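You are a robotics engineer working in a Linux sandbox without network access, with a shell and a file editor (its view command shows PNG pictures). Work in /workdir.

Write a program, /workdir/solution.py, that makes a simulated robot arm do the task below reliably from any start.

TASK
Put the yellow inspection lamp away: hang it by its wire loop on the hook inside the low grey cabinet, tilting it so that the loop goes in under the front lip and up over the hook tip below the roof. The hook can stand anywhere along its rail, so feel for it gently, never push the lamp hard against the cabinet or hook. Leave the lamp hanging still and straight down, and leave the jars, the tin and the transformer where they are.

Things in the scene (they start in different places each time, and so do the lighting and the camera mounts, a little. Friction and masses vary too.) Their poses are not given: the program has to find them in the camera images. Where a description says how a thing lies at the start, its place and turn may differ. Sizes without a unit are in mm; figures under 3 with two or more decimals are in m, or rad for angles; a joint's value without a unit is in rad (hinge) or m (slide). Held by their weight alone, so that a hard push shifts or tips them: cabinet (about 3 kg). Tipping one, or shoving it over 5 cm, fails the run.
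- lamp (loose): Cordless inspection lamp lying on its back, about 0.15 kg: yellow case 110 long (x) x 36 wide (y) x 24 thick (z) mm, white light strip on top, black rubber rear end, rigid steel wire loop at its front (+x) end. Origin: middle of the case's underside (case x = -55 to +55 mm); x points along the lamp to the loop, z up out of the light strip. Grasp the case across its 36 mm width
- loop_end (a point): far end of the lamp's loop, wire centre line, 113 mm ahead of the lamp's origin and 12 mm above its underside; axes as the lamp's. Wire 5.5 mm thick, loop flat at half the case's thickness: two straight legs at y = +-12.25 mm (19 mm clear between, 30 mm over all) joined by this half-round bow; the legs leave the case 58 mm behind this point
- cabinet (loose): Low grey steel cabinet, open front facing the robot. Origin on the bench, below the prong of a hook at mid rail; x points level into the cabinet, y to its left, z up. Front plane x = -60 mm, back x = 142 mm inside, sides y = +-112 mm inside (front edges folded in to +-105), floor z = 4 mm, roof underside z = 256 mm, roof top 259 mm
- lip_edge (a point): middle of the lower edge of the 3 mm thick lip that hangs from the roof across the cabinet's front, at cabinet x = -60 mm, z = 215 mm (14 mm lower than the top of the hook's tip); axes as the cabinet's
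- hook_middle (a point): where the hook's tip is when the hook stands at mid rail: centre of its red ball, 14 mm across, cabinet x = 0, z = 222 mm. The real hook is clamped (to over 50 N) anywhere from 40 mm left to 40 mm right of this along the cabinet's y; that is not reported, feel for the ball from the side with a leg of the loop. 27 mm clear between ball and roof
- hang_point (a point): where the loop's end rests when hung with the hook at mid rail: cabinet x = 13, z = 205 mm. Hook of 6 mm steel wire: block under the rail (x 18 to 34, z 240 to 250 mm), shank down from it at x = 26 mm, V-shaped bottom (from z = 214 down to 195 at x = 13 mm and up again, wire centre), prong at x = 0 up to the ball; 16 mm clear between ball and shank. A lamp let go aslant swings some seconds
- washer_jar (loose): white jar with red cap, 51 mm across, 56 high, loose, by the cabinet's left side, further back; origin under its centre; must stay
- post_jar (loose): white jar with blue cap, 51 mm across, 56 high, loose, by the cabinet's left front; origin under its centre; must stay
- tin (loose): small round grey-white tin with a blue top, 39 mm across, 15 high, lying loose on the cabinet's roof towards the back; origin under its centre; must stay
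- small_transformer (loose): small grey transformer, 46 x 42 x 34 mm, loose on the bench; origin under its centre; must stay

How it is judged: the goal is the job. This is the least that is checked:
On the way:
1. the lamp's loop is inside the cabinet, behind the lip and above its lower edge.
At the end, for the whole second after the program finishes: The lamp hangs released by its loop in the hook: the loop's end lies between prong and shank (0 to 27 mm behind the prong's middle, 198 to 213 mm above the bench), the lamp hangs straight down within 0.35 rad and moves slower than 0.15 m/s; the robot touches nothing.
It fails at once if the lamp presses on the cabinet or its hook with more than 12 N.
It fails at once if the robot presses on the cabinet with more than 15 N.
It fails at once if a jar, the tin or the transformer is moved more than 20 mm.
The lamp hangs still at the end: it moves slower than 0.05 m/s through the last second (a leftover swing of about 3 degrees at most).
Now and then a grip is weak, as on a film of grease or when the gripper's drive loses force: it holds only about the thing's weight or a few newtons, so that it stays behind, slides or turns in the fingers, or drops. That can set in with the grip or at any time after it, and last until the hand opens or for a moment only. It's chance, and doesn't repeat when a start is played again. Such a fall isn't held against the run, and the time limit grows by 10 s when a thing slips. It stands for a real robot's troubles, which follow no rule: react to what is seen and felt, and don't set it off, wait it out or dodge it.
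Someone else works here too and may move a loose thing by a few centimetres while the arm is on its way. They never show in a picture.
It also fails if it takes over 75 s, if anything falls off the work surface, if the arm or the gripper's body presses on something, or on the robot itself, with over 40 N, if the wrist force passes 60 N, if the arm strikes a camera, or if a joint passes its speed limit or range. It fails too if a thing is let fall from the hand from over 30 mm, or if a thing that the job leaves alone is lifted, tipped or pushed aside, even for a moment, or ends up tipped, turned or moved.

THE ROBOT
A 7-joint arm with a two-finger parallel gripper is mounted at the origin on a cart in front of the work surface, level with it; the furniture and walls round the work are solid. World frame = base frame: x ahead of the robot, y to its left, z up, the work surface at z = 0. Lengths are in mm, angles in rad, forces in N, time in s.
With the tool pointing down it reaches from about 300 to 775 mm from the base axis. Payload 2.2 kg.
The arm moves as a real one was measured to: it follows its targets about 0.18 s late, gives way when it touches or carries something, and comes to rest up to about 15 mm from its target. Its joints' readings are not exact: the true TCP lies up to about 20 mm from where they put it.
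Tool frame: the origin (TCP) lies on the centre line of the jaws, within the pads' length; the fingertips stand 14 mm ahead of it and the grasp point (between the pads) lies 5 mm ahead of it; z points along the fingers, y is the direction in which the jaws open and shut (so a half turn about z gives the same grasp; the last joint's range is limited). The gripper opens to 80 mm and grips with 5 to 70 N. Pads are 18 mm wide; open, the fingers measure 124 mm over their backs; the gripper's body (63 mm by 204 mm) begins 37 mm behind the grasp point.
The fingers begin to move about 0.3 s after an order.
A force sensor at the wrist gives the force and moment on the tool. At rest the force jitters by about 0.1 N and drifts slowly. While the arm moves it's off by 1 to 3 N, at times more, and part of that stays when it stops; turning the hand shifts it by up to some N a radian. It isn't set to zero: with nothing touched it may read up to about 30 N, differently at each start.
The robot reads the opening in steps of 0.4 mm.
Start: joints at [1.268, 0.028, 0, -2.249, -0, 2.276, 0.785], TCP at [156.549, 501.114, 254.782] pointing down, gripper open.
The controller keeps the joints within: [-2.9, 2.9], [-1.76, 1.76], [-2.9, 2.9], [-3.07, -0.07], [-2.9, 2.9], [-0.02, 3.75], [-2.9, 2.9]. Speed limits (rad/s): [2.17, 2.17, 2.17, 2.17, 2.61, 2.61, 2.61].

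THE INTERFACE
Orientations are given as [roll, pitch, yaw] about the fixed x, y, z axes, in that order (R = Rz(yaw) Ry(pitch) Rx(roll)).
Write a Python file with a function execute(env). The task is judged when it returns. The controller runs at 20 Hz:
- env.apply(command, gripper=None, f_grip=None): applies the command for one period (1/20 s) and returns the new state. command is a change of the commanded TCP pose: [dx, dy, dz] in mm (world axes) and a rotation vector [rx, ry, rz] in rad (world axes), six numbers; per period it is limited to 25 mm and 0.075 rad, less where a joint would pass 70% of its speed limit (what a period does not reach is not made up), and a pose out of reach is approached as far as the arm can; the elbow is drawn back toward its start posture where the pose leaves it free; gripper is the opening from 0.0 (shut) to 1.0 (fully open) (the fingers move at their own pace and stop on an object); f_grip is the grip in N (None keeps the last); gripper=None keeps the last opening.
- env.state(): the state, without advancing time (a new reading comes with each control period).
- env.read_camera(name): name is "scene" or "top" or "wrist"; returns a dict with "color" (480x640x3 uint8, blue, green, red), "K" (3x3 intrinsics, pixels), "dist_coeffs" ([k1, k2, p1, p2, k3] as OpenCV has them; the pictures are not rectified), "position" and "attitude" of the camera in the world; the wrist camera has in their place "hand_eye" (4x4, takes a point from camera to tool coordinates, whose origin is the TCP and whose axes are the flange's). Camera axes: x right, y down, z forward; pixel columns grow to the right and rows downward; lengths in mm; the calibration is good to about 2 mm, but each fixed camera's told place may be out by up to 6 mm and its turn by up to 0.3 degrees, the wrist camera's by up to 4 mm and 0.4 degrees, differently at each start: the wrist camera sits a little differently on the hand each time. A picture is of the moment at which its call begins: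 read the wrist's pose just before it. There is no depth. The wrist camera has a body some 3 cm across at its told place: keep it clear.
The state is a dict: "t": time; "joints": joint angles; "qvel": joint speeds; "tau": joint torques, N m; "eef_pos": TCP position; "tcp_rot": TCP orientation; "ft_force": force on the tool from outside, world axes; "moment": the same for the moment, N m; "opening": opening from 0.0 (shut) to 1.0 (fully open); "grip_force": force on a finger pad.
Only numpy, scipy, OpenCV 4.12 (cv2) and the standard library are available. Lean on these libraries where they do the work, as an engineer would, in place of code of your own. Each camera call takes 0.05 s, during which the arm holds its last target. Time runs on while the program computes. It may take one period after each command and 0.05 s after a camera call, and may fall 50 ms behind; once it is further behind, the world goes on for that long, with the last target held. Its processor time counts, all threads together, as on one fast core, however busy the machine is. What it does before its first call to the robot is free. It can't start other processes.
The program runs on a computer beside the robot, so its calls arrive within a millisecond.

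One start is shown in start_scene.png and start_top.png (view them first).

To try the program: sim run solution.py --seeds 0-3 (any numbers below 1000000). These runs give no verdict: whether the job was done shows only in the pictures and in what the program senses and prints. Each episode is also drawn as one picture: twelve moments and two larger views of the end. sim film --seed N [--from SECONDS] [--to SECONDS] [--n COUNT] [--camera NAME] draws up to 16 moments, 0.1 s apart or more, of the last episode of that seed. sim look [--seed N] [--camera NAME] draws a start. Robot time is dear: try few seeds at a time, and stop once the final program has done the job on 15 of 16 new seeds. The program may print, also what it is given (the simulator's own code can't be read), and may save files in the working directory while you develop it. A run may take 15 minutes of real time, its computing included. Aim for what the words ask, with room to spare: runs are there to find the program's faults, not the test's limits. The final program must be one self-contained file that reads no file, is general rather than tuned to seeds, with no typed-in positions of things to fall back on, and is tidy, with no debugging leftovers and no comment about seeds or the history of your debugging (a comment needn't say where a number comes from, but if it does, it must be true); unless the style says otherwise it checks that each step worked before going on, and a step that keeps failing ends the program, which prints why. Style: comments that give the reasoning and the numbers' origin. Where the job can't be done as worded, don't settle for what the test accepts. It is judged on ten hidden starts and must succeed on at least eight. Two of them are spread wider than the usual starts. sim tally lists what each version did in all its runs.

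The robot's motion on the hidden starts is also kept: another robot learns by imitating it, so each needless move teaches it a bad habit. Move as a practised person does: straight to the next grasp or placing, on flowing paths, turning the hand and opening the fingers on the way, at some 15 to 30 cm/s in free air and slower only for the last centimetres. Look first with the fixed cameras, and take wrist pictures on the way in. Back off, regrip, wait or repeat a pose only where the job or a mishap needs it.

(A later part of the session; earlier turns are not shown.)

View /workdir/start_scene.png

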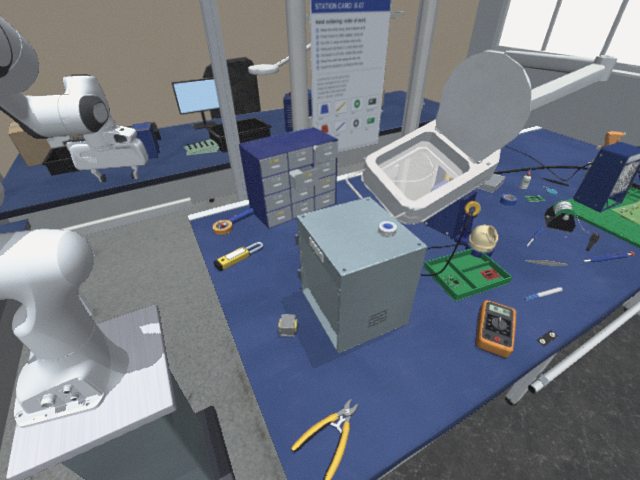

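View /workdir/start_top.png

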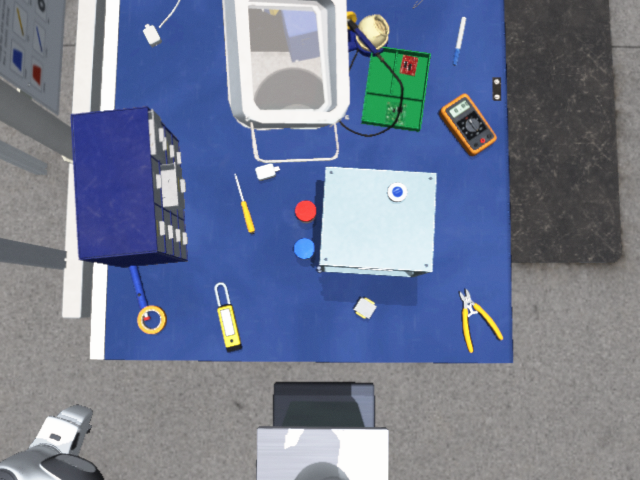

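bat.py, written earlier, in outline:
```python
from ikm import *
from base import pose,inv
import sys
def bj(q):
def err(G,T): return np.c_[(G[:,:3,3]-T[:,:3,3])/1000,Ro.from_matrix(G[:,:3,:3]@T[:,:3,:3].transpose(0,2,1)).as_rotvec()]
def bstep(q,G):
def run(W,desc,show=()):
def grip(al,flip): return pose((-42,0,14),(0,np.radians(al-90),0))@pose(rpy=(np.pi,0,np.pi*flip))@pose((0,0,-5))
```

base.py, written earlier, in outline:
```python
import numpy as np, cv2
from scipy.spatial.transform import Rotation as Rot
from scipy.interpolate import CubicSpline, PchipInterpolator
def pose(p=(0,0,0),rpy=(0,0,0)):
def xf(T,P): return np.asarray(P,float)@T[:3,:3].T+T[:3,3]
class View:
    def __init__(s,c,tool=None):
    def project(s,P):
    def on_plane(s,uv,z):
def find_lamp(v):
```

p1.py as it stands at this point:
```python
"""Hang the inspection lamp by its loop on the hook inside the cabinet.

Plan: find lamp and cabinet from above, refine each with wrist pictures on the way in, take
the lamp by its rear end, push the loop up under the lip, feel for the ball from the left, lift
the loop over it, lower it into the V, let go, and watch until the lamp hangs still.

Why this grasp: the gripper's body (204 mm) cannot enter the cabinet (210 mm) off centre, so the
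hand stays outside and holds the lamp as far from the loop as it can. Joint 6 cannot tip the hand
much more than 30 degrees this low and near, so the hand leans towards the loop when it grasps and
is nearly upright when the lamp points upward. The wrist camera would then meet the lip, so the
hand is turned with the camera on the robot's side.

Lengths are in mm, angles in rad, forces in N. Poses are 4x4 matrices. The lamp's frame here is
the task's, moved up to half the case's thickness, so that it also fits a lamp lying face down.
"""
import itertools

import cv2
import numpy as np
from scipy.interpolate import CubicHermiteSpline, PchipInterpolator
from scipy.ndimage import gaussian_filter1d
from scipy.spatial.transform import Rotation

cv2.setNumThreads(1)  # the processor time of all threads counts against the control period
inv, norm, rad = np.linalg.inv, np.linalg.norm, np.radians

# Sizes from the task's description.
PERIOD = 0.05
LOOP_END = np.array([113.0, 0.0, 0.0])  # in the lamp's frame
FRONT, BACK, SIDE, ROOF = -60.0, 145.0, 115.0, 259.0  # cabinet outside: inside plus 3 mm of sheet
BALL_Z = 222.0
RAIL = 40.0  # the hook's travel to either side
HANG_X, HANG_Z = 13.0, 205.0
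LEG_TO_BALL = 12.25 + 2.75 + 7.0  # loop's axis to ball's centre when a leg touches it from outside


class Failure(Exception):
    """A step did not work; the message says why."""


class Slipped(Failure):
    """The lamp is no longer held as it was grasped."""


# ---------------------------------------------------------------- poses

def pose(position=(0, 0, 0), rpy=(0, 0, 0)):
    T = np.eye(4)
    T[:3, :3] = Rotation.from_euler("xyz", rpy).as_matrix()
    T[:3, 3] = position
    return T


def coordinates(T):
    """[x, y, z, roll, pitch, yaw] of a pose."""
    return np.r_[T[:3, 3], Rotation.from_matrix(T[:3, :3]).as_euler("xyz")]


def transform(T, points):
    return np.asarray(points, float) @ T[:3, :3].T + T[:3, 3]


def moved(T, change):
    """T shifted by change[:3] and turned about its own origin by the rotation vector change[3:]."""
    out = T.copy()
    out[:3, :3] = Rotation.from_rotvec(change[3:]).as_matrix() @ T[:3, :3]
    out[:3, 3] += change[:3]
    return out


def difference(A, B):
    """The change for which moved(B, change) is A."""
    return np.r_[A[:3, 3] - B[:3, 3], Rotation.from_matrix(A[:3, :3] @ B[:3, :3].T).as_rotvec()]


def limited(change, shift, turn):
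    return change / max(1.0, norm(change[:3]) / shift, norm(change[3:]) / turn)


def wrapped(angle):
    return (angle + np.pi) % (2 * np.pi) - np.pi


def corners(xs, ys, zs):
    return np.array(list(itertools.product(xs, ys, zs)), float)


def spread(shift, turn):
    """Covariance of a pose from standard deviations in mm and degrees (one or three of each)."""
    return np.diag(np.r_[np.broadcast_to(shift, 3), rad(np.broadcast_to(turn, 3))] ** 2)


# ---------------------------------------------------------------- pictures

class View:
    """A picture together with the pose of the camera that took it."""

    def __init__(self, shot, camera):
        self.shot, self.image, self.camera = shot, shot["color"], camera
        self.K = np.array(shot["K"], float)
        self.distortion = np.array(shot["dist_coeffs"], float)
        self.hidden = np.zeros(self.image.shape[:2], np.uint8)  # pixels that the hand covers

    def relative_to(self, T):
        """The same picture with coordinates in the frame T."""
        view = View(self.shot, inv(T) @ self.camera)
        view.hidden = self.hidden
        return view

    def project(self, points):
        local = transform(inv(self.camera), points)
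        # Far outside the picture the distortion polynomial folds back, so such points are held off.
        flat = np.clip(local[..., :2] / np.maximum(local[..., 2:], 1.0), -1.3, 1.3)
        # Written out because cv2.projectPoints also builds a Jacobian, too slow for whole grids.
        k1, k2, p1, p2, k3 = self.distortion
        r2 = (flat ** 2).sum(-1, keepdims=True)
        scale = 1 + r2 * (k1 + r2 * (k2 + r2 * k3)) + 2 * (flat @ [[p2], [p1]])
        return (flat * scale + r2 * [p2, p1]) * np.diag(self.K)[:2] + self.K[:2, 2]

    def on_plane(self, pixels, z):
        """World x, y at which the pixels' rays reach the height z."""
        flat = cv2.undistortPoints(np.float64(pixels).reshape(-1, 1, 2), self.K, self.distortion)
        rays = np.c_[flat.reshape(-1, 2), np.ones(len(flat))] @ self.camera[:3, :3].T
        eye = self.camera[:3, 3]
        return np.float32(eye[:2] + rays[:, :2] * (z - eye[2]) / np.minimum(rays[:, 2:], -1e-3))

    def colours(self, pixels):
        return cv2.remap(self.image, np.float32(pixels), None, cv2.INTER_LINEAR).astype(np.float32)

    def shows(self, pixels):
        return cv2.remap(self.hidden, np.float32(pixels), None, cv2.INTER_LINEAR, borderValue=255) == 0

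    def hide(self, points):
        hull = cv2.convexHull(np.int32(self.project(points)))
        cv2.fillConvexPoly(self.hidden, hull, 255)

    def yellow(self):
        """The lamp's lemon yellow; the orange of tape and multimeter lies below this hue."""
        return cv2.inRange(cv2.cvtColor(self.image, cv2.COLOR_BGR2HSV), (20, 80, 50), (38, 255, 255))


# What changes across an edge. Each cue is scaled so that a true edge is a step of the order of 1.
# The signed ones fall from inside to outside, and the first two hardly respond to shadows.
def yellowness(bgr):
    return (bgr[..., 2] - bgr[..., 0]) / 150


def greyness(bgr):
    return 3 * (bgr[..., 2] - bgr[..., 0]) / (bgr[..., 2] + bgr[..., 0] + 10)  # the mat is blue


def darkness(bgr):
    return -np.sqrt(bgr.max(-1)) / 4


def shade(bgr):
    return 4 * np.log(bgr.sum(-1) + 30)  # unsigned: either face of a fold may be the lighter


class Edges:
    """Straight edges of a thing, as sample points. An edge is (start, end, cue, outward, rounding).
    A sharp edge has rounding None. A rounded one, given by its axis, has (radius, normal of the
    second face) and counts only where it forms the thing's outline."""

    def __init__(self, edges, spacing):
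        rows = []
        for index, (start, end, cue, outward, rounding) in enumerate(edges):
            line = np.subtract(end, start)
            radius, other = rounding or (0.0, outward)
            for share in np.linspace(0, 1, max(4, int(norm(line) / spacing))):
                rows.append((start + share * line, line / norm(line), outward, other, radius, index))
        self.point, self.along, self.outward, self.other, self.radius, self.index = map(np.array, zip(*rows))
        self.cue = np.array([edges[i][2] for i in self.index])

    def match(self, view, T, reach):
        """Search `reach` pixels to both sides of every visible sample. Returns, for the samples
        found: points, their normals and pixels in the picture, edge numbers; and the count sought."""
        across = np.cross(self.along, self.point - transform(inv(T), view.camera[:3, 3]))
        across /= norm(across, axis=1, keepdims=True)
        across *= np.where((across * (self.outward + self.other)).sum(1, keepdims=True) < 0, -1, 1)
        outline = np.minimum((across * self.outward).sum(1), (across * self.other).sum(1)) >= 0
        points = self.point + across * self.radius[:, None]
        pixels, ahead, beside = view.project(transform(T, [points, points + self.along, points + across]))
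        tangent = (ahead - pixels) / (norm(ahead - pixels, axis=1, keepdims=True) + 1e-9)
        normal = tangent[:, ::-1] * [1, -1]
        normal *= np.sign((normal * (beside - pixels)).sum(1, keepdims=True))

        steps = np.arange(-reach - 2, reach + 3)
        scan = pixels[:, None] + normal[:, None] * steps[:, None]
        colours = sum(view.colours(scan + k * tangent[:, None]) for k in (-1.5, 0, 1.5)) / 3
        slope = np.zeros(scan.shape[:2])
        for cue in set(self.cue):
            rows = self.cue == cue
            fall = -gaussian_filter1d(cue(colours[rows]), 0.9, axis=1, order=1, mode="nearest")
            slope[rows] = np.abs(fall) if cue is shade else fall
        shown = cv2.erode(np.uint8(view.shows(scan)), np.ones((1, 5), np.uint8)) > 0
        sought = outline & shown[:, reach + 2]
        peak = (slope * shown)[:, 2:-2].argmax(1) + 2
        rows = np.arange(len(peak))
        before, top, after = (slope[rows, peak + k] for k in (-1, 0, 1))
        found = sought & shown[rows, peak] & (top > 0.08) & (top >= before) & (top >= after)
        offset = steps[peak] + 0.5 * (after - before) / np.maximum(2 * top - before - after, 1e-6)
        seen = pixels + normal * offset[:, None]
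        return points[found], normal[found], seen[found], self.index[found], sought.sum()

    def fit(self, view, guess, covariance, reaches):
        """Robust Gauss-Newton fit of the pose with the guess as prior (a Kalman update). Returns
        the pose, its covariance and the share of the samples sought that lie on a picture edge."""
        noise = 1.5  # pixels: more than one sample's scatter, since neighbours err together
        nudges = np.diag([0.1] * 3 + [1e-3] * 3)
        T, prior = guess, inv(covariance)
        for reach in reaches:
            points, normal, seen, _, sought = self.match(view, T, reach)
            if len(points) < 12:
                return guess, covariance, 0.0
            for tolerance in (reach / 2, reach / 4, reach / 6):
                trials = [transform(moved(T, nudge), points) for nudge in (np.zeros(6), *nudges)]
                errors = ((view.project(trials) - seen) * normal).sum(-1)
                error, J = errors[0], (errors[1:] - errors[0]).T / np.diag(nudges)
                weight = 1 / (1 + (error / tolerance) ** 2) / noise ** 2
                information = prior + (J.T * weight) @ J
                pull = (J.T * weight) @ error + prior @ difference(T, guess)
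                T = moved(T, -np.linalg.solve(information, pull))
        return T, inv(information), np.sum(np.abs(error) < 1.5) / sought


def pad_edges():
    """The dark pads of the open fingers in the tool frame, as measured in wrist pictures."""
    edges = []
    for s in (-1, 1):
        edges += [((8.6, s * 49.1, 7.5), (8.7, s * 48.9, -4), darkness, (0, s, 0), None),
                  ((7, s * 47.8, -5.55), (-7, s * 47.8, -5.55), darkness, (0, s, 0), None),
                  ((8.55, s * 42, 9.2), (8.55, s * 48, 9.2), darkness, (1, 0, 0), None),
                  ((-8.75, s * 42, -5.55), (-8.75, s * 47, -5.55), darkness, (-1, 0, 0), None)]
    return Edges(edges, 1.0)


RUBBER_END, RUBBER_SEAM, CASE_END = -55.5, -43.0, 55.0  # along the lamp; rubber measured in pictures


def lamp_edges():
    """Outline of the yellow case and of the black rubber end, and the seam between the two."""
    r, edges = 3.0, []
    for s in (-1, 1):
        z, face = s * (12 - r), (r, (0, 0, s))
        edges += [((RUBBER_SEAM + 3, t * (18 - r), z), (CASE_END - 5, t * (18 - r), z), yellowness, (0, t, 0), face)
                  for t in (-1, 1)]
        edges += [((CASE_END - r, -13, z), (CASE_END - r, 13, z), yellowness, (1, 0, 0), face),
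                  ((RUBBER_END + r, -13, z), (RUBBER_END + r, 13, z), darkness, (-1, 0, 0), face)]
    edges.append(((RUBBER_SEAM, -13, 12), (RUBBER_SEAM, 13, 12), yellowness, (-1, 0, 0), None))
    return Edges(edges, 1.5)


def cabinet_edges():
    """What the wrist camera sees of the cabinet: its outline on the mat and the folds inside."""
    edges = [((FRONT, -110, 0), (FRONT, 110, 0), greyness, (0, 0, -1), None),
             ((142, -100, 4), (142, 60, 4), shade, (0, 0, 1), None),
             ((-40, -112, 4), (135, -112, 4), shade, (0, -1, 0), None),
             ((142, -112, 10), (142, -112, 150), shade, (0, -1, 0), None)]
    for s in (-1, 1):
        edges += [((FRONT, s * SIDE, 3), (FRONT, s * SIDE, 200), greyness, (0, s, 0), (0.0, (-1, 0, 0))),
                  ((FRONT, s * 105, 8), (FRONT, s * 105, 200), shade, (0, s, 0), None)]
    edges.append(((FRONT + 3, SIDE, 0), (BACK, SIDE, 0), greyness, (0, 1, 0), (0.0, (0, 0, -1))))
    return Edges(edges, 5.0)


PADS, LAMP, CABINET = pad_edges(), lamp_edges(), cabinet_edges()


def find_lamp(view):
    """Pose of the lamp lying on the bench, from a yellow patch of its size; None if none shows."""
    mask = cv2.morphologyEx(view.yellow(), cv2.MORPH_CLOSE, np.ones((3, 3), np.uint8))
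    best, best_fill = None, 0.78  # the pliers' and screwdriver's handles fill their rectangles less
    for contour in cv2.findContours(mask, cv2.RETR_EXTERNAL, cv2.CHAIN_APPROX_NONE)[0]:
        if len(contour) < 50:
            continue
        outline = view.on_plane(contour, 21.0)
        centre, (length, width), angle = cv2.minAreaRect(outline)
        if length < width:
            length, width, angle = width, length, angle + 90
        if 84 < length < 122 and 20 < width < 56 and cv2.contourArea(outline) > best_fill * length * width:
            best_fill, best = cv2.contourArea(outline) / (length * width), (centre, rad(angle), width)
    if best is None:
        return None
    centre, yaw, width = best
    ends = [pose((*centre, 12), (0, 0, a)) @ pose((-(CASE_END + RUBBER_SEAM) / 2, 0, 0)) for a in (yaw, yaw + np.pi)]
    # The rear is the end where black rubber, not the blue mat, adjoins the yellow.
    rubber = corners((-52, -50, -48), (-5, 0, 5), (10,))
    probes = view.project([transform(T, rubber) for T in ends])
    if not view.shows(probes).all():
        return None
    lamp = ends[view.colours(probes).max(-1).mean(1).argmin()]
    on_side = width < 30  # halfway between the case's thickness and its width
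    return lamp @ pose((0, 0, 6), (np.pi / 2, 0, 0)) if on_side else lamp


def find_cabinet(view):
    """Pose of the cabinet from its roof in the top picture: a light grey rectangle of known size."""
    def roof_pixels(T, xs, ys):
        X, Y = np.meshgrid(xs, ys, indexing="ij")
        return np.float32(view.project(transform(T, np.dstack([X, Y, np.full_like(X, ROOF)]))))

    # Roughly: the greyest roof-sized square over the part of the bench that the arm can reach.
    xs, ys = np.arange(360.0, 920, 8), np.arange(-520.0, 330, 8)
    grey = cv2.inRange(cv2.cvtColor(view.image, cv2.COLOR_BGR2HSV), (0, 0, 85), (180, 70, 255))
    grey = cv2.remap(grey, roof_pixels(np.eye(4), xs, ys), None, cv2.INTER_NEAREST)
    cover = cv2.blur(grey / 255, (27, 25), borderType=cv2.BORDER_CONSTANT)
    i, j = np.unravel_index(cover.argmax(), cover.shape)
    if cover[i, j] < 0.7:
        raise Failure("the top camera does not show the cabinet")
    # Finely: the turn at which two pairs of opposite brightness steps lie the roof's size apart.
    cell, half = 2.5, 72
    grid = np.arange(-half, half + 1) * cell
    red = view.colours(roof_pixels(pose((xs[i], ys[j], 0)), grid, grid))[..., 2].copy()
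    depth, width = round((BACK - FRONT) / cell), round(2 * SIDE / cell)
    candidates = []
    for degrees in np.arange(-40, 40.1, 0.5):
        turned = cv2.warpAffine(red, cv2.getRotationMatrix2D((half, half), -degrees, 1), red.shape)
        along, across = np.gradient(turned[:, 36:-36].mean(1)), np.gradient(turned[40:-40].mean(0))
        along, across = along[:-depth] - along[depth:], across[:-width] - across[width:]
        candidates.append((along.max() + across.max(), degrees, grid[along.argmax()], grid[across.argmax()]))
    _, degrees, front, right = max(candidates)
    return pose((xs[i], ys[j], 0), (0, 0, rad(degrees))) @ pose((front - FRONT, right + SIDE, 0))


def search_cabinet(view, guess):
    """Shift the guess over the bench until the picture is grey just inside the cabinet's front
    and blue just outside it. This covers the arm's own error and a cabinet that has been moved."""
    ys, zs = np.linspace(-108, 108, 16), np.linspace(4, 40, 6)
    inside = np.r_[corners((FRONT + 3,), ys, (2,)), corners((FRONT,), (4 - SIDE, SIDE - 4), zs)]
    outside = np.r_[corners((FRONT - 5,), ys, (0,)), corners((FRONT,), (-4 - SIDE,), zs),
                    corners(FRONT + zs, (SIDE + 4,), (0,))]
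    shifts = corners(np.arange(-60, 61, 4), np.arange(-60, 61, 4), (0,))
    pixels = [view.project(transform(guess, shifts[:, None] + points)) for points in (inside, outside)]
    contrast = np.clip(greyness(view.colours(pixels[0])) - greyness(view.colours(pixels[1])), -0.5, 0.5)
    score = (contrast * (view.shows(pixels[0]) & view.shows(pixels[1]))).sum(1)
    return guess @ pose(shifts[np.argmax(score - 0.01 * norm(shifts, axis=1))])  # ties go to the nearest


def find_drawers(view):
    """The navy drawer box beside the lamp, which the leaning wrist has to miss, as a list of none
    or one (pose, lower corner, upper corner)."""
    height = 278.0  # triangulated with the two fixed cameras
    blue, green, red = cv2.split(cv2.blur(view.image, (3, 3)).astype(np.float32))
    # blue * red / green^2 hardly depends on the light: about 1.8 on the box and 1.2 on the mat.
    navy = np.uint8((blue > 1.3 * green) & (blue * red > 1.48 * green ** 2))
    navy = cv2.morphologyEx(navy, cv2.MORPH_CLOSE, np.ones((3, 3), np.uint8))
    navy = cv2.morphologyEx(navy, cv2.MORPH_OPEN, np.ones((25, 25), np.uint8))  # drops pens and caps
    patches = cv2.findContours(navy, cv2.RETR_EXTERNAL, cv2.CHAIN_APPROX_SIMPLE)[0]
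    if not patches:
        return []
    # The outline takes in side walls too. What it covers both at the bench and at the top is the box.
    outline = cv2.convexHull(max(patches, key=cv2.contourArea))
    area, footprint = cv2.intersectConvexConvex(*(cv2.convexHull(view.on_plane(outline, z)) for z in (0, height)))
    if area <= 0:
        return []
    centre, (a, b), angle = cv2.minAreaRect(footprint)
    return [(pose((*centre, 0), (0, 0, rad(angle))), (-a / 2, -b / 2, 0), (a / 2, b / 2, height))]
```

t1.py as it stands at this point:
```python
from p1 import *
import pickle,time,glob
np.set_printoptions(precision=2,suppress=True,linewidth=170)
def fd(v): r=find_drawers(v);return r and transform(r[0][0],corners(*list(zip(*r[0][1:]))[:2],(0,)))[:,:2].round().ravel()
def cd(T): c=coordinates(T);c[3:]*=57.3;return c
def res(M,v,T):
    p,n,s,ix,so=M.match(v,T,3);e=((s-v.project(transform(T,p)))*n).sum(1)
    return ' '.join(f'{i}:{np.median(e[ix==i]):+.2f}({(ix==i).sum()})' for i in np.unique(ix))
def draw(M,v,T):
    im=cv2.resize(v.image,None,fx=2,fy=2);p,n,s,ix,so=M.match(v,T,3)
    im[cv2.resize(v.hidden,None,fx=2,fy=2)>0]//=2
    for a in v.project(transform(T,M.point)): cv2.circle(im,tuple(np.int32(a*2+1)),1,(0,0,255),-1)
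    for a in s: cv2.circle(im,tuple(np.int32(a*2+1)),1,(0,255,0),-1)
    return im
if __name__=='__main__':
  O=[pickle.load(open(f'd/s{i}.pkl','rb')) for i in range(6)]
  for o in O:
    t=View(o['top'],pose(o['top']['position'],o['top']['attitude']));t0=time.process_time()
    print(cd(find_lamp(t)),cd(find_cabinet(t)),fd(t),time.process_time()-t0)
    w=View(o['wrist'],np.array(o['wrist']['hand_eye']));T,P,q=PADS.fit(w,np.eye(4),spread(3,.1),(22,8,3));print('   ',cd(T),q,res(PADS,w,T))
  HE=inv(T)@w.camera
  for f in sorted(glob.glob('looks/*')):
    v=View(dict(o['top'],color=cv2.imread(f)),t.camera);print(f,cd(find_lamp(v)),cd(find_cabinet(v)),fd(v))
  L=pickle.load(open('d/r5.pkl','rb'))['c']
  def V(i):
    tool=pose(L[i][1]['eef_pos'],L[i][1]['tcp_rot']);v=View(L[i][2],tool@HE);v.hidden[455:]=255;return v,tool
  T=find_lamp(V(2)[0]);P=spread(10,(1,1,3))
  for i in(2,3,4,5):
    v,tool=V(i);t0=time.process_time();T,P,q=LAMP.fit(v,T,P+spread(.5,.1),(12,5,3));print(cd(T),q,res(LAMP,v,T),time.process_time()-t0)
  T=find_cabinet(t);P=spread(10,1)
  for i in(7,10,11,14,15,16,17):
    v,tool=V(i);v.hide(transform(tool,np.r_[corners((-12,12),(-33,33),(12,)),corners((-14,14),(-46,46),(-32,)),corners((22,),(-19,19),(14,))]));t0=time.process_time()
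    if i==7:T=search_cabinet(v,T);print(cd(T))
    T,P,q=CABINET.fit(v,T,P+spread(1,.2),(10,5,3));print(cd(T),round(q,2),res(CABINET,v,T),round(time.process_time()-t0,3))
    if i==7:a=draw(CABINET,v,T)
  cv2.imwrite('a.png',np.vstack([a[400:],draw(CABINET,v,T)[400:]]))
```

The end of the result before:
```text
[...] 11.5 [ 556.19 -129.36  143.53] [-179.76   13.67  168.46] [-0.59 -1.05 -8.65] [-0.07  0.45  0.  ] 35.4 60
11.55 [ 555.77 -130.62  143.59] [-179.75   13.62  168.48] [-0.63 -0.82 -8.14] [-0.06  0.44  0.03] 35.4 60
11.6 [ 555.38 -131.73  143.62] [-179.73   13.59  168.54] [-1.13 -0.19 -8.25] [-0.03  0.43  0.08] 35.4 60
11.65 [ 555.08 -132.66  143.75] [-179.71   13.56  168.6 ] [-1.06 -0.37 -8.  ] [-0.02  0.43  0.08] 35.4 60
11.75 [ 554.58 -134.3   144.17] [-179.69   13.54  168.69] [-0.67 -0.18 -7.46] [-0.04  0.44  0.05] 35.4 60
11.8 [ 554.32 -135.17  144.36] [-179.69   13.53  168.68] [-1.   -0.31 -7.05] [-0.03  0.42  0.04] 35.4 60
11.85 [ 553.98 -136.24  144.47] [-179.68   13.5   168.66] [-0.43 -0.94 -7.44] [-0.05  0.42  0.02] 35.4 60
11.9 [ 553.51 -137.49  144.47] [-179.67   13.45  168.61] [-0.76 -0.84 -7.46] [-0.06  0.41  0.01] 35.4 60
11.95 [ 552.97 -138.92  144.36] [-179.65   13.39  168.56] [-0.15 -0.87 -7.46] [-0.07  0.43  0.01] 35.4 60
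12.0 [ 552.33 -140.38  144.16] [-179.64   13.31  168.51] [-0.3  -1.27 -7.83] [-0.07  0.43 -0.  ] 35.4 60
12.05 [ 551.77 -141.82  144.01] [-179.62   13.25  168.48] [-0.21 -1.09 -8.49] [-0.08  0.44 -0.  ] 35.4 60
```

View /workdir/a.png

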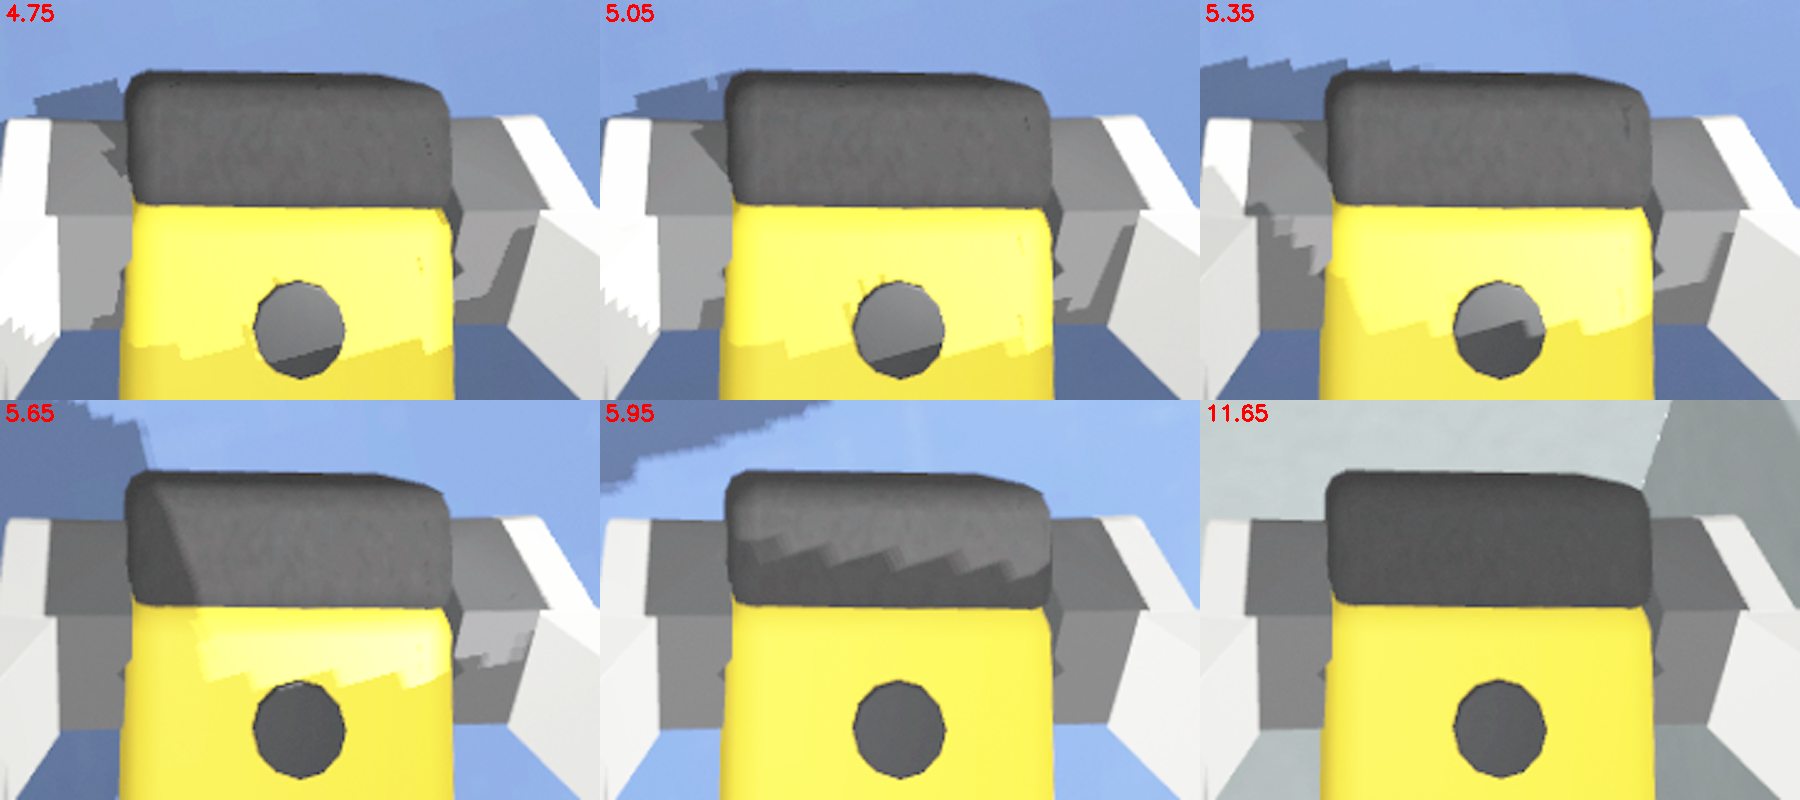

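```bash
cd /workdir; python3 - <<'E'
s=open('p1.py').read()
a=s.index('class Edges:');b=s.index('def pad_edges')
s=s[:a]+'''class Edges:
    """Straight edges of a thing, as sample points. An edge is (start, end, cue, faces, radius).
    With one face normal, it only tells which side is outside. With two, the edge counts only where
    it forms the thing's outline. An edge with a radius is a rounded one, given by its axis.
    in_sight(points, eye), if given, tells which samples the thing does not hide itself."""

    def __init__(self, edges, spacing, in_sight=None):
        rows = []
        for index, (start, end, cue, faces, radius) in enumerate(edges):
            line = np.subtract(end, start)
            for share in np.linspace(0, 1, max(4, int(norm(line) / spacing))):
                rows.append((start + share * line, line / norm(line), (faces[0], faces[-1]), radius, cue, index))
        self.point, self.along, self.faces, self.radius, self.cue, self.index = map(np.array, zip(*rows))
        self.in_sight = in_sight

    @staticmethod
    def linearise(view, T, points, normal):
        """The points' pixels, and how far a change of the pose moves them along the normals."""
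        nudges = np.diag([0.1] * 3 + [1e-3] * 3)
        pixels = view.project([transform(moved(T, nudge), points) for nudge in (np.zeros(6), *nudges)])
        return pixels[0], ((pixels[1:] - pixels[0]) * normal).sum(-1).T / np.diag(nudges)

    def match(self, view, T, covariance, reach):
        """Search across every visible sample, as far as the pose's uncertainty calls for but at most
        `reach` pixels. Returns the points found, their normals, pixels and search widths in the
        picture, and how many were sought."""
        eye = transform(inv(T), view.camera[:3, 3])
        across = np.cross(self.along, self.point - eye)
        across /= norm(across, axis=1, keepdims=True)
        across *= np.where((across * self.faces.sum(1)).sum(1, keepdims=True) < 0, -1, 1)
        sought = (across[:, None] * self.faces).sum(2).min(1) >= 0
        if self.in_sight:
            sought &= self.in_sight(self.point, eye)
        points = self.point + across * self.radius[:, None]
        pixels, ahead, beside = view.project(transform(T, [points, points + self.along, points + across]))
        tangent = (ahead - pixels) / (norm(ahead - pixels, axis=1, keepdims=True) + 1e-9)
        normal = tangent[:, ::-1] * [1, -1]
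        normal *= np.sign((normal * (beside - pixels)).sum(1, keepdims=True))
        J = self.linearise(view, T, points, normal)[1]
        width = np.minimum(reach, 3 + 3 * np.sqrt(((J @ covariance) * J).sum(1)))

        steps = np.arange(-reach - 2, reach + 3)
        scan = pixels[:, None] + normal[:, None] * steps[:, None]
        colours = sum(view.colours(scan + k * tangent[:, None]) for k in (-1.5, 0, 1.5)) / 3
        slope = np.zeros(scan.shape[:2])
        for cue in set(self.cue):
            rows = self.cue == cue
            fall = -gaussian_filter1d(cue(colours[rows]), 0.9, axis=1, order=1, mode="nearest")
            slope[rows] = np.abs(fall) if cue is shade else fall
        shown = cv2.erode(np.uint8(view.shows(scan)), np.ones((1, 5), np.uint8)) > 0
        sought &= shown[:, reach + 2]
        merit = slope * shown * np.maximum(0, 1 - (steps / (width[:, None] + 1)) ** 2)
        rows, peak = np.arange(len(scan)), merit[:, 1:-1].argmax(1) + 1
        before, top, after = (slope[rows, peak + k] for k in (-1, 0, 1))
        found = sought & (merit[rows, peak] > 0) & (top > 0.08) & (top >= before) & (top >= after)
        offset = steps[peak] + 0.5 * (after - before) / np.maximum(2 * top - before - after, 1e-6)
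        seen = pixels + normal * offset[:, None]
        self.found = self.index[found]  #DEV
        return points[found], normal[found], seen[found], width[found], sought.sum()

    def fit(self, view, guess, covariance):
        """Robust Gauss-Newton fit of the pose with the guess as prior (a Kalman update). Returns
        the pose, its covariance and the share of the samples sought that lie on a picture edge."""
        noise = 1.2  # pixels: more than one sample's scatter, since neighbours err together
        T, prior = guess, inv(covariance)
        for reach in (36, 10, 3):
            points, normal, seen, width, sought = self.match(view, T, covariance, reach)
            if len(points) < 12:
                return guess, covariance, 0.0
            for tolerance in (width / 2, width / 4, width / 6):
                pixels, J = self.linearise(view, T, points, normal)
                error = ((pixels - seen) * normal).sum(1)
                weight = 1 / (1 + (error / tolerance) ** 2) / noise ** 2
                information = prior + (J.T * weight) @ J
                pull = (J.T * weight) @ error + prior @ difference(T, guess)
                T = moved(T, -np.linalg.solve(information, pull))
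        return T, inv(information), np.sum(np.abs(error) < 1.5) / sought


'''+s[b:]
a=s.index('def pad_edges');b=s.index('PADS, LAMP')
s=s[:a]+'''def pad_edges():
    """The dark pads of the open fingers in the tool frame, as measured in wrist pictures."""
    edges = []
    for s in (-1, 1):
        edges += [((8.6, s * 49.1, 7.5), (8.7, s * 48.9, -4), darkness, [s * Y], 0),
                  ((7, s * 47.8, -5.55), (-7, s * 47.8, -5.55), darkness, [s * Y], 0),
                  ((8.55, s * 42, 9.2), (8.55, s * 48, 9.2), darkness, [X], 0),
                  ((-8.75, s * 42, -5.55), (-8.75, s * 47, -5.55), darkness, [-X], 0)]
    return Edges(edges, 1.0)


RUBBER_END, RUBBER_SEAM, CASE_END = -55.5, -43.0, 55.0  # along the lamp; rubber measured in pictures


def lamp_edges(RUBBER_END=RUBBER_END, RUBBER_SEAM=RUBBER_SEAM, CASE_END=CASE_END, r=3.0, w=18, h=12, rr=3.0):
    """Outline of the yellow case, the black rubber end and the loop, and the rubber's seam."""
    edges = [((RUBBER_SEAM, -13, h), (RUBBER_SEAM, 13, h), yellowness, [-X], 0)]
    for s in (-1, 1):
        z = s * (12 - r)
        edges += [((CASE_END - r, -13, z), (CASE_END - r, 13, z), yellowness, [X, s * Z], r),
                  ((RUBBER_END + rr, -12, s * (h - rr)), (RUBBER_END + rr, 12, s * (h - rr)), darkness, [-X, s * Z], rr)]
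        for t in (-1, 1):
            edges += [((-35, t * (w - r), z), (50, t * (w - r), z), yellowness, [t * Y, s * Z], r),
                      ((64, s * 12.25, 0), (100, s * 12.25, 0), greyness, [t * Y], 2.75)]
    return Edges(edges, 1.5)


def cabinet_edges():
    """The cabinet's outline on the mat and the folds inside it. The front edges are rounded and
    show up to 1 mm behind the front plane (measured in wrist pictures against the folds)."""
    edges = [((-59.5, -110, 0), (-59.5, 110, 0), greyness, [-Z], 0),
             ((-57, SIDE, 0), (BACK, SIDE, 0), greyness, [Y, -Z], 0),
             ((142, -105, 4), (142, 105, 4), shade, [Z], 0)]
    for s in (-1, 1):
        edges += [((-59, s * SIDE, 3), (-59, s * SIDE, 200), greyness, [s * Y, -X], 0),
                  ((-50, s * 112, 4), (135, s * 112, 4), shade, [Y], 0),
                  ((142, s * 112, 10), (142, s * 112, 150), shade, [Y], 0)]

    def in_sight(points, eye):  # the inside shows only between the folded front edges
        y = eye[1] + (points[:, 1] - eye[1]) * (FRONT - eye[0]) / (points[:, 0] - eye[0])
        return (np.abs(y) < 101) | (points[:, 0] < -58) | (points[:, 1] >= SIDE)

    return Edges(edges, 4.0, in_sight)


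'''+s[b:]
s=s.replace("inv, norm, rad = np.linalg.inv, np.linalg.norm, np.radians\n","inv, norm, rad = np.linalg.inv, np.linalg.norm, np.radians\nX, Y, Z = np.eye(3)\n")
s=s.replace('''        X, Y = np.meshgrid(xs, ys, indexing="ij")
        return np.float32(view.project(transform(T, np.dstack([X, Y, np.full_like(X, ROOF)]))))''','''        x, y = np.meshgrid(xs, ys, indexing="ij")
        return np.float32(view.project(transform(T, np.dstack([x, y, np.full_like(x, ROOF)]))))''')
open('p1.py','w').write(s)
E
cat > u.py <<'E'
from p1 import *
import pickle,sys,time
from scipy.optimize import least_squares as ls
np.set_printoptions(precision=2,suppress=True,linewidth=190)
def cd(T): c=coordinates(T);c[3:]*=57.3;return c
def res(M,v,T):
    p,n,s,_,so=M.match(v,T,spread(1,1),3);ix=M.found;e=((s-v.project(transform(T,p)))*n).sum(1)
    return ' '.join(f'{i}:{np.median(e[ix==i]):+.2f}({(ix==i).sum()})' for i in np.unique(ix))
def draw(M,v,T):
    im=cv2.resize(v.image,None,fx=2,fy=2);p,n,s,ix,so=M.match(v,T,spread(1,1),3)
    im[cv2.resize(v.hidden,None,fx=2,fy=2)>0]//=2
    for a in v.project(transform(T,M.point)): cv2.circle(im,tuple(np.int32(a*2+1)),1,(0,0,255),-1)
    for a in s: cv2.circle(im,tuple(np.int32(a*2+1)),1,(0,255,0),-1)
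    return im
def views(f):
    L=pickle.load(open(f'd/{f}.pkl','rb'));c=L['c'][1][2] if f!='a5' else pickle.load(open('d/s5.pkl','rb'))['wrist']
    w=View(c,np.array(c['hand_eye']));T,P,q=PADS.fit(w,np.eye(4),spread(3,.1));HE=inv(T)@w.camera;V=[]
    for n,s,c in L['c'][2:]:
        if n!='wrist':continue
        tool=pose(s['eef_pos'],s['tcp_rot']);v=View(c,tool@HE);v.tool=tool;v.s=s;v.t=s['t']
        v.hidden[int(v.project(transform(tool,[(22,25,-32)]))[0,1]):]=255;V.append(v)
    return V
def hold(v):
    v.hide(transform(v.tool,np.r_[corners((-10,10),(-32,32),(-6,10)),corners((-12,12),(-42,42),(-32,))]));v.hide(transform(v.tool,corners((-10,18),(-19,19),(-4,13))))
E
cat > t5.py <<'E'
from u import *
T=pose((656,-178,6),rad([0,0,-12.5]));P=spread((4,4,6),1);q0=None
for v in views('a2'):
    if v.t>5.9:
        hold(v);t0=time.process_time()
        if q0 is None: T=search_cabinet(v,T);q0=v.s['joints']
        tr=norm(v.s['joints']-q0);q0=v.s['joints']
        T,P,q=CABINET.fit(v,T,P+spread(.5+5*tr,.05+.3*tr));print(round(v.t,2),cd(T),round(q,2),round(time.process_time()-t0,3),cd(CABINET.fit(v,T,spread(3,1))[0]),res(CABINET,v,T))
VV=[[v for v in views('a2') if v.t<4.9],[v for v in views('a5') if v.t<7]]
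V=sum(VV,[]);TS=[pose((513,124,19),rad([0,-1,-13.7]))]*len(VV[0])+[pose((535.6,117.5,18.4),rad([0,-.5,-21]))]*len(VV[1])
for v,T in zip(V,TS):
    T,P,q=LAMP.fit(v,T,spread(2,2));print(round(v.t,2),cd(T),(np.sqrt(P[4,4])*57).round(2),round(q,2),res(LAMP,v,T))
E
python3 t5.py
cat > t6.py <<'E'
from bat import *
from base import xf
for f in('a2','geo'):
  S=pickle.load(open(f'd/{f}.pkl','rb'))['s'];q=q0[None].copy();Q=[]
  for s in S:
    G=bj(q)[0];G[0,:3,3]+=s['cmd'][:3];G[0,:3,:3]=Ro.from_rotvec(s['cmd'][3:]).as_matrix()@G[0,:3,:3];q,_=bstep(q,G);Q.append(q[0])
  Q=np.array(Q);M=np.array([s['joints'] for s in S]);Vv=np.array([s['qvel'] for s in S]);t=np.array([s['t'] for s in S])
  T,J,_=bj(M);e=err(bj(Q)[0],T);Ac=np.gradient(Vv,t,axis=0)
  for w in(.0005,.001,.002,.004,.008):
    z=np.zeros(7);Zs=[]
    for d in np.diff(M,axis=0,prepend=M[:1]): z=np.sign(d)+(z-np.sign(d))*np.exp(-abs(d)/w);Zs.append(z)
    W=np.array([1,1,1,.2,.2,.2])
    A=np.concatenate([J*x[:,None] for x in(Vv,np.array(Zs),Ac,Vv*0+1)],2)*W[:,None];x=np.linalg.lstsq(A.reshape(-1,28),(e*W).ravel())[0]
    print(f,w,(A@x-e*W).std()*1000,'tau',x[:7],'d mrad',x[7:14]*1000,'m',x[14:21]*1000)
E
python3 t6.py
```

```text
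5.95 [ 642.53 -146.33    6.      0.      0.    -12.5 ] 0.0 0.01 [ 642.53 -146.33    6.      0.      0.    -12.5 ] 
6.25 [ 655.08 -142.65   19.47   -0.05    0.47  -12.14] 0.51 0.009 [ 655.49 -142.2    19.24   -0.06    0.46  -12.07] 0:-0.03(45) 4:+0.75(3)
6.55 [ 654.9  -142.09   18.75   -0.1     0.47  -12.14] 0.55 0.008 [ 656.58 -139.82   17.8    -0.05    0.45  -11.99] 0:+0.02(33) 4:+0.00(2)
6.85 [ 654.97 -139.75   18.29   -0.18    0.48  -12.19] 0.61 0.008 [ 655.38 -138.82   17.83   -0.32    0.46  -12.04] 0:+0.06(19) 4:+1.12(1)
7.15 [ 655.4  -139.92   18.51   -0.21    0.48  -12.15] 0.42 0.008 [ 655.25 -139.89   18.31   -0.4     0.45  -12.  ] 0:-0.01(18)
7.45 [ 648.58 -130.43   26.17   -0.32    0.14  -12.13] 0.36 0.008 [ 648.59 -130.46   26.16   -0.59   -0.06  -12.13] 0:+0.02(26) 6:+0.34(8)
7.75 [ 649.04 -132.98   26.33   -0.25    0.26  -11.81] 0.37 0.009 [ 649.49 -133.41   26.09   -0.53   -0.08  -11.92] 0:-0.02(39) 4:-0.42(1) 6:-0.83(8)
8.05 [ 650.44 -134.38   26.67   -0.24    0.08  -11.76] 0.35 0.009 [ 650.61 -134.6    26.7    -0.25   -0.14  -11.75] 0:-0.03(44) 4:-0.08(1) 6:-0.68(9) 7:+1.50(1)
8.35 [ 650.94 -134.71   26.42   -0.18    0.9   -11.69] 0.35 0.009 [ 650.76 -135.13   26.85    0.81    0.75  -10.98] 0:-0.04(44) 2:-0.22(7) 4:-0.04(1) 6:-0.85(10) 7:-0.01(4)
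8.65 [ 651.25 -135.09   26.35   -0.2     0.96  -11.7 ] 0.36 0.009 [ 653.56 -133.87   24.63    1.24    0.16  -10.65] 0:-0.02(44) 2:-0.13(9) 4:-0.14(1) 6:-0.41(8) 7:-0.24(2)
8.95 [ 651.37 -135.37   26.35   -0.14    0.97  -11.65] 0.35 0.009 [ 652.9  -134.08   25.46    1.34    0.29  -10.58] 0:+0.00(44) 2:-0.09(10) 4:-0.18(1) 6:-0.18(9) 7:+0.25(3)
9.25 [ 651.08 -134.84   26.46   -0.12    0.95  -11.63] 0.34 0.009 [ 650.1  -134.84   27.77    0.78    0.91  -10.95] 0:+0.02(44) 2:+0.02(9) 4:-0.77(1) 6:+0.15(9) 7:+0.68(3)
10.05 [ 650.62 -135.25   26.39   -0.15    0.96  -11.65] 0.34 0.009 [ 650.65 -134.71   26.79    0.76    0.71  -10.97] 0:+0.03(43) 2:+0.05(7) 4:-1.07(1) 6:-0.08(7) 7:-1.10(2)
10.85 [ 650.64 -136.34   25.9    -0.22    0.94  -11.68] 0.34 0.009 [ 650.08 -136.86   26.45   -0.02    0.89  -11.48] 0:+0.04(44) 2:+0.22(4) 6:-0.35(9) 7:+0.13(4)
11.65 [ 650.81 -138.21   24.6    -0.3     0.93  -11.71] 0.33 0.009 [ 651.26 -138.55   24.26   -0.48    0.59  -11.81] 0:+0.01(44) 2:+1.08(1) 5:+1.32(1) 6:-0.52(10) 7:-0.96(4)
12.45 [ 650.94 -139.55   23.38   -0.33    0.92  -11.7 ] 0.32 0.009 [ 651.26 -140.37   23.03   -0.66    0.52  -11.81] 0:+0.03(43) 6:-0.91(5) 7:+0.00(4)
13.25 [ 650.84 -140.07   22.64   -0.38    0.92  -11.69] 0.32 0.009 [ 651.37 -141.96   21.62   -0.44    0.83  -11.7 ] 0:-0.01(44) 6:-3.27(1) 7:-0.30(4)
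14.05 [ 650.73 -140.31   22.23   -0.41    0.91  -11.66] 0.38 0.009 [ 650.91 -141.     21.78   -0.52    0.88  -11.65] 0:-0.00(44) 7:-0.19(4)
2.05 [516.68 126.75  18.78   1.02  -1.57 -13.56] 0.56 0.94 0:+0.16(17) 2:-0.50(6) 5:+0.02(56) 6:+0.13(2) 7:+0.00(17) 9:+0.03(56) 10:+0.36(4) 12:+0.64(5)
2.3 [515.2  125.25  19.08   0.05  -1.64 -13.52] 0.48 0.97 0:+0.13(17) 2:-0.32(16) 4:+0.43(16) 6:+0.16(19) 7:-0.15(17) 9:+0.05(56) 10:+0.14(20) 11:+0.07(56) 12:+0.62(18)
2.55 [513.78 124.42  19.54   0.27  -1.05 -13.53] 0.41 0.99 0:-0.06(17) 2:-0.05(16) 3:+0.02(56) 4:+0.23(22) 6:+0.09(21) 7:-0.01(17) 10:-0.00(21) 11:+0.03(56) 12:+0.38(15)
2.8 [513.25 123.82  18.67  -0.14  -1.77 -13.78] 0.7 1.0 0:+0.06(17) 2:-0.08(16) 3:+0.02(56) 11:-0.04(49)
3.05 [512.84 123.28  18.44   0.71  -0.81 -13.6 ] 0.68 1.0 0:-0.01(17) 2:+0.01(16) 3:-0.01(28) 11:-0.02(23)
3.3 [512.48 123.31  18.01   0.66  -0.57 -13.61] 0.68 1.0 0:-0.05(17) 2:+0.02(16) 3:-0.03(20) 11:+0.02(15)
4.75 [513.21 124.12  16.87   2.01  -0.39 -14.3 ] 0.75 0.91 0:-0.05(17) 2:+0.03(16) 3:-0.17(6) 11:-0.17(5)
3.75 [536.24 116.11  18.83  -0.03  -0.11 -21.  ] 0.88 0.96 0:-0.40(16) 3:+0.03(56) 4:+0.40(13) 6:-0.02(15) 7:-0.07(17) 8:+0.16(16) 10:-0.02(16) 11:+0.01(56) 12:+0.72(13)
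5.3 [535.56 117.86  18.59   0.16  -0.39 -20.94] 0.8 1.0 0:-0.03(17) 2:+0.02(16) 3:+0.01(28) 11:+0.01(23)
6.85 [535.49 118.53  17.98   0.32  -0.69 -20.93] 0.91 1.0 0:-0.02(17) 2:+0.01(16) 3:-0.01(8) 11:-0.07(3)
a2 0.0005 2.894025002152949 tau [0.15 0.24 0.14 0.26 0.18 0.2  0.2 ] d mrad [ 5.79 10.71  3.1   7.29 14.21  6.4  17.72] m [16.34 16.63 10.92 19.57  5.24 10.31  9.87]
a2 0.001 2.9575586467989123 tau [0.14 0.24 0.15 0.26 0.18 0.2  0.2 ] d mrad [ 5.88 10.06  3.16  6.06 12.19  4.94 14.77] m [16.63 16.79 11.05 19.75  5.53 10.47 10.27]
a2 0.002 3.0119833061994323 tau [0.14 0.24 0.14 0.26 0.18 0.2  0.2 ] d mrad [ 6.17  9.28  3.29  5.01 10.61  3.85 12.71] m [16.95 17.14 11.26 20.04  5.8  10.61 10.6 ]
a2 0.004 3.050980315677848 tau [0.14 0.25 0.14 0.26 0.18 0.21 0.2 ] d mrad [ 6.83  8.88  3.52  4.56  9.56  3.02 11.5 ] m [17.31 17.61 11.53 20.37  6.03 10.68 10.8 ]
a2 0.008 3.0727241216793 tau [0.14 0.25 0.14 0.26 0.18 0.21 0.2 ] d mrad [ 7.5   9.13  3.51  4.84  9.04  2.91 11.47] m [17.79 18.17 11.72 20.68  6.15 10.7  10.75]
geo 0.0005 3.18392149588223 tau [0.17 0.22 0.16 0.23 0.18 0.22 0.19] d mrad [ 1.44  5.    2.42  7.2   2.8  -1.09 13.63] m [ 9.72 18.48  9.43 13.82  5.79  7.34  8.7 ]
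geo 0.001 3.2397821148966357 tau [0.17 0.23 0.16 0.23 0.18 0.22 0.19] d mrad [ 1.17  4.09  2.16  6.06  1.9  -1.72 12.  ] m [ 9.83 18.66  9.6  14.1   5.98  7.27  9.  ]
geo 0.002 3.286682422349833 tau [0.17 0.23 0.16 0.24 0.18 0.22 0.2 ] d mrad [ 0.93  3.32  1.96  5.11  1.3  -2.22 10.85] m [ 9.92 18.82  9.75 14.33  6.16  7.25  9.25]
geo 0.004 3.3264320096832796 tau [0.17 0.23 0.16 0.24 0.18 0.22 0.2 ] d mrad [ 0.68  2.63  1.83  4.28  0.94 -2.75 10.07] m [ 9.99 18.95  9.87 14.5   6.28  7.23  9.45]
geo 0.008 3.3592867316373867 tau [0.17 0.24 0.16 0.24 0.18 0.22 0.2 ] d mrad [ 0.43  1.85  1.81  3.57  0.75 -3.16  9.53] m [10.02 18.97  9.97 14.59  6.35  7.17  9.64]
```

```bash
cd /workdir; cat > t7.py <<'E'
import numpy as np,itertools
from scipy.interpolate import PchipInterpolator as P
ref=P([-1,0,1.2,1.9,2.6,4,4.5,5,6,8,9,12,14],[250,250,125,35,0,0,8,0,-10,-10,-8,50,50]);t=np.arange(0,14,.05);r=ref(t)
def sim(kp,ki,a,b,m,tau,d):
    x=u=r[0];v=0;o1=o2=0;po=0;X=[];Y=[]
    for k in range(1,len(t)):
        e=r[k-1]-(x+o1+o2);p=kp*np.clip(e,-4,4);c=r[k]-r[k-1]+ki*e;u0=u;u+=c+p-po;c+=(p-po)*b;po=p
        for i in range(10):
            f=u0+(u-u0)*(i+1)/10-x-(tau-.025)*v;vn=v+f/m*.005;v=np.sign(vn)*max(0,abs(vn)-d/m*.005);x+=v*.005
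        if a>.7:o1=(o1+c)*a
        else: o2=(o2+(o1+c)*(1-a))*a;o1=(o1+c)*a
        X.append(x)
    e=np.array(X)-ref(t[1:]-.17);return e[55:].std(),abs(e[55:]).max(),min(X[:78])
R=[]
for c in itertools.product([0,.5,1,1.5,2,3],[.1,.15,.25,.4,.6],[.76,.62],[0,1]):
    z=np.array([sim(*c,*p) for p in[(.013,.15,3),(.016,.25,4),(.008,.2,1),(.013,.14,1)]]);R.append((z[:,0].mean().round(2),c,z[:,1].round(1),z[:,2].round(1)))
for x in sorted(R,key=lambda x:x[0])[:12]+[x for x in R if x[1]==(0,.25,.76,0)]:print(*x)
E
python3 t7.py; sed -i 's/v.t>5.9/v.t>6.1/; s/T=search_cabinet(v,T);//; s/pose((656,-178,6)/pose((647.7,-171.4,6)/; s/spread((4,4,6),1)/spread((12,12,6),1)/' t5.py; python3 t5.py | head -17
```

```text
0.52 (3, 0.1, 0.62, 0) [1.5 2.8 1.5 1.4] [ 0.7 -0.6 -0.   0.7]
0.52 (3, 0.15, 0.62, 0) [1.8 2.8 1.5 1.8] [ 0.7 -0.8 -0.   0.8]
0.53 (3, 0.1, 0.76, 0) [1.8 2.8 1.6 1.8] [ 0.7 -0.5 -0.   0.7]
0.53 (3, 0.4, 0.62, 0) [2.2 2.3 1.4 2.5] [ 0.4 -0.8 -0.   0.4]
0.53 (3, 0.6, 0.62, 0) [2.2 2.5 1.3 2.5] [ 0.2 -0.7  0.   0.3]
0.54 (3, 0.15, 0.76, 0) [2.1 2.8 1.5 2.1] [ 0.7 -0.7 -0.   0.8]
0.54 (3, 0.25, 0.62, 0) [2.1 2.6 1.4 2.3] [ 0.5 -0.9 -0.   0.6]
0.55 (3, 0.25, 0.76, 0) [2.5 2.6 1.5 2.6] [ 0.5 -0.7  0.   0.6]
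0.55 (3, 0.4, 0.76, 0) [2.7 2.4 1.4 3. ] [ 0.4 -0.5  0.   0.4]
0.55 (3, 0.6, 0.76, 0) [2.7 2.3 1.4 3. ] [ 0.3 -0.3  0.   0.3]
0.56 (2, 0.6, 0.62, 0) [2.3 3.2 1.3 2.6] [ 0.2 -0.8  0.   0.2]
0.58 (1.5, 0.6, 0.62, 0) [2.3 3.6 1.3 2.6] [ 0.2 -0.8  0.   0.2]
0.9 (0, 0.25, 0.76, 0) [3.9 5.4 1.3 2.8] [ 0.3 -1.1  0.   0.3]
6.25 [ 659.04 -178.99   11.27   -0.34   -0.57  -12.51] 0.98 0.01 [ 659.12 -179.07   11.38   -0.26   -0.76  -12.41] 0:-0.04(53) 3:+0.21(7) 4:+0.08(26)
6.55 [ 659.55 -181.63   10.31    0.05   -0.95  -12.01] 1.0 0.011 [ 659.55 -181.8    10.47    0.24   -1.14  -11.7 ] 0:-0.05(41) 3:+0.19(13) 4:+0.15(17)
6.85 [ 659.68 -182.98    9.74    0.02   -0.98  -11.92] 1.0 0.01 [ 659.56 -182.98    9.59   -0.03   -1.02  -11.62] 0:+0.03(28) 3:+0.03(9) 4:-0.02(8)
7.15 [ 659.29 -183.45   10.07   -0.     -1.09  -11.81] 1.0 0.01 [ 659.3  -183.47   10.07   -0.04   -1.32  -11.59] 0:-0.08(29) 3:+0.02(13) 4:-0.02(15)
7.45 [ 655.67 -181.22   12.53   -0.11   -1.33  -11.72] 1.0 0.01 [ 655.78 -181.22   12.57   -0.17   -1.59  -11.64] 0:+0.12(39) 3:-0.01(16) 4:-0.06(26)
7.75 [ 653.27 -178.99   14.92   -0.17   -1.53  -11.63] 1.0 0.01 [ 653.39 -178.99   14.92   -0.22   -1.7   -11.6 ] 0:+0.01(54) 3:-0.01(15) 4:-0.05(34) 6:+0.11(8)
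8.05 [ 653.24 -179.53   14.92   -0.23   -1.63  -11.67] 0.98 0.011 [ 653.38 -179.55   14.77   -0.31   -1.69  -11.73] 0:+0.04(55) 3:+0.02(14) 4:-0.06(45) 6:+0.11(11) 7:-0.25(3)
8.35 [ 653.23 -179.86   14.7    -0.28   -1.6   -11.72] 0.95 0.011 [ 653.32 -179.85   14.58   -0.35   -1.6   -11.78] 0:-0.03(55) 2:-0.03(17) 3:+0.08(13) 4:+0.00(45) 5:-0.04(2) 6:+0.17(11) 7:-0.33(9)
8.65 [ 653.27 -179.96   14.59   -0.29   -1.6   -11.75] 0.95 0.011 [ 653.31 -179.94   14.54   -0.34   -1.58  -11.79] 0:-0.05(55) 2:-0.02(19) 3:+0.14(14) 4:+0.02(45) 5:-0.04(4) 6:+0.14(10) 7:-0.26(10)
8.95 [ 653.21 -180.02   14.6    -0.31   -1.6   -11.77] 0.95 0.012 [ 653.24 -179.98   14.54   -0.37   -1.59  -11.81] 0:-0.05(55) 2:-0.00(20) 3:+0.13(15) 4:-0.01(45) 5:+0.02(5) 6:+0.17(11) 7:-0.28(11)
9.25 [ 653.29 -179.85   14.66   -0.32   -1.6   -11.78] 0.95 0.011 [ 653.31 -179.82   14.64   -0.34   -1.59  -11.81] 0:-0.04(55) 2:-0.03(19) 3:+0.07(16) 4:-0.01(45) 5:+0.01(4) 6:+0.14(11) 7:-0.23(9)
10.05 [ 653.2  -180.01   14.6    -0.34   -1.59  -11.79] 0.95 0.011 [ 653.21 -179.99   14.57   -0.39   -1.58  -11.81] 0:-0.04(55) 2:-0.03(17) 3:+0.06(21) 4:-0.01(45) 5:+0.01(5) 6:+0.22(11) 7:-0.25(11)
10.85 [ 652.92 -180.19   14.56   -0.39   -1.59  -11.8 ] 0.95 0.011 [ 652.93 -180.2    14.52   -0.44   -1.58  -11.82] 0:-0.02(55) 2:-0.02(14) 3:+0.07(24) 4:-0.03(45) 5:-0.00(5) 6:+0.16(17) 7:-0.17(12)
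11.65 [ 652.51 -180.52   14.34   -0.47   -1.59  -11.81] 0.92 0.011 [ 652.49 -180.52   14.31   -0.52   -1.56  -11.83] 0:-0.04(55) 2:-0.05(11) 3:+0.01(26) 4:-0.03(44) 5:-0.04(5) 6:+0.14(21) 7:-0.26(15)
12.45 [ 652.13 -180.81   14.06   -0.55   -1.57  -11.81] 0.92 0.01 [ 652.07 -180.81   14.06   -0.61   -1.52  -11.82] 0:-0.05(55) 2:-0.15(6) 3:+0.01(27) 4:-0.03(44) 5:-0.08(5) 6:+0.22(19) 7:-0.25(20)
13.25 [ 651.8  -181.15   13.82   -0.61   -1.56  -11.8 ] 0.93 0.011 [ 651.71 -181.14   13.86   -0.67   -1.52  -11.82] 0:-0.03(55) 2:-0.02(2) 3:-0.00(29) 4:-0.03(43) 5:-0.06(4) 6:+0.19(12) 7:-0.11(21)
14.05 [ 651.44 -181.47   13.48   -0.68   -1.55  -11.82] 0.91 0.012 [ 651.29 -181.42   13.61   -0.76   -1.53  -11.83] 0:+0.03(55) 3:-0.03(30) 4:-0.10(41) 6:+0.43(7) 7:-0.13(25)
```

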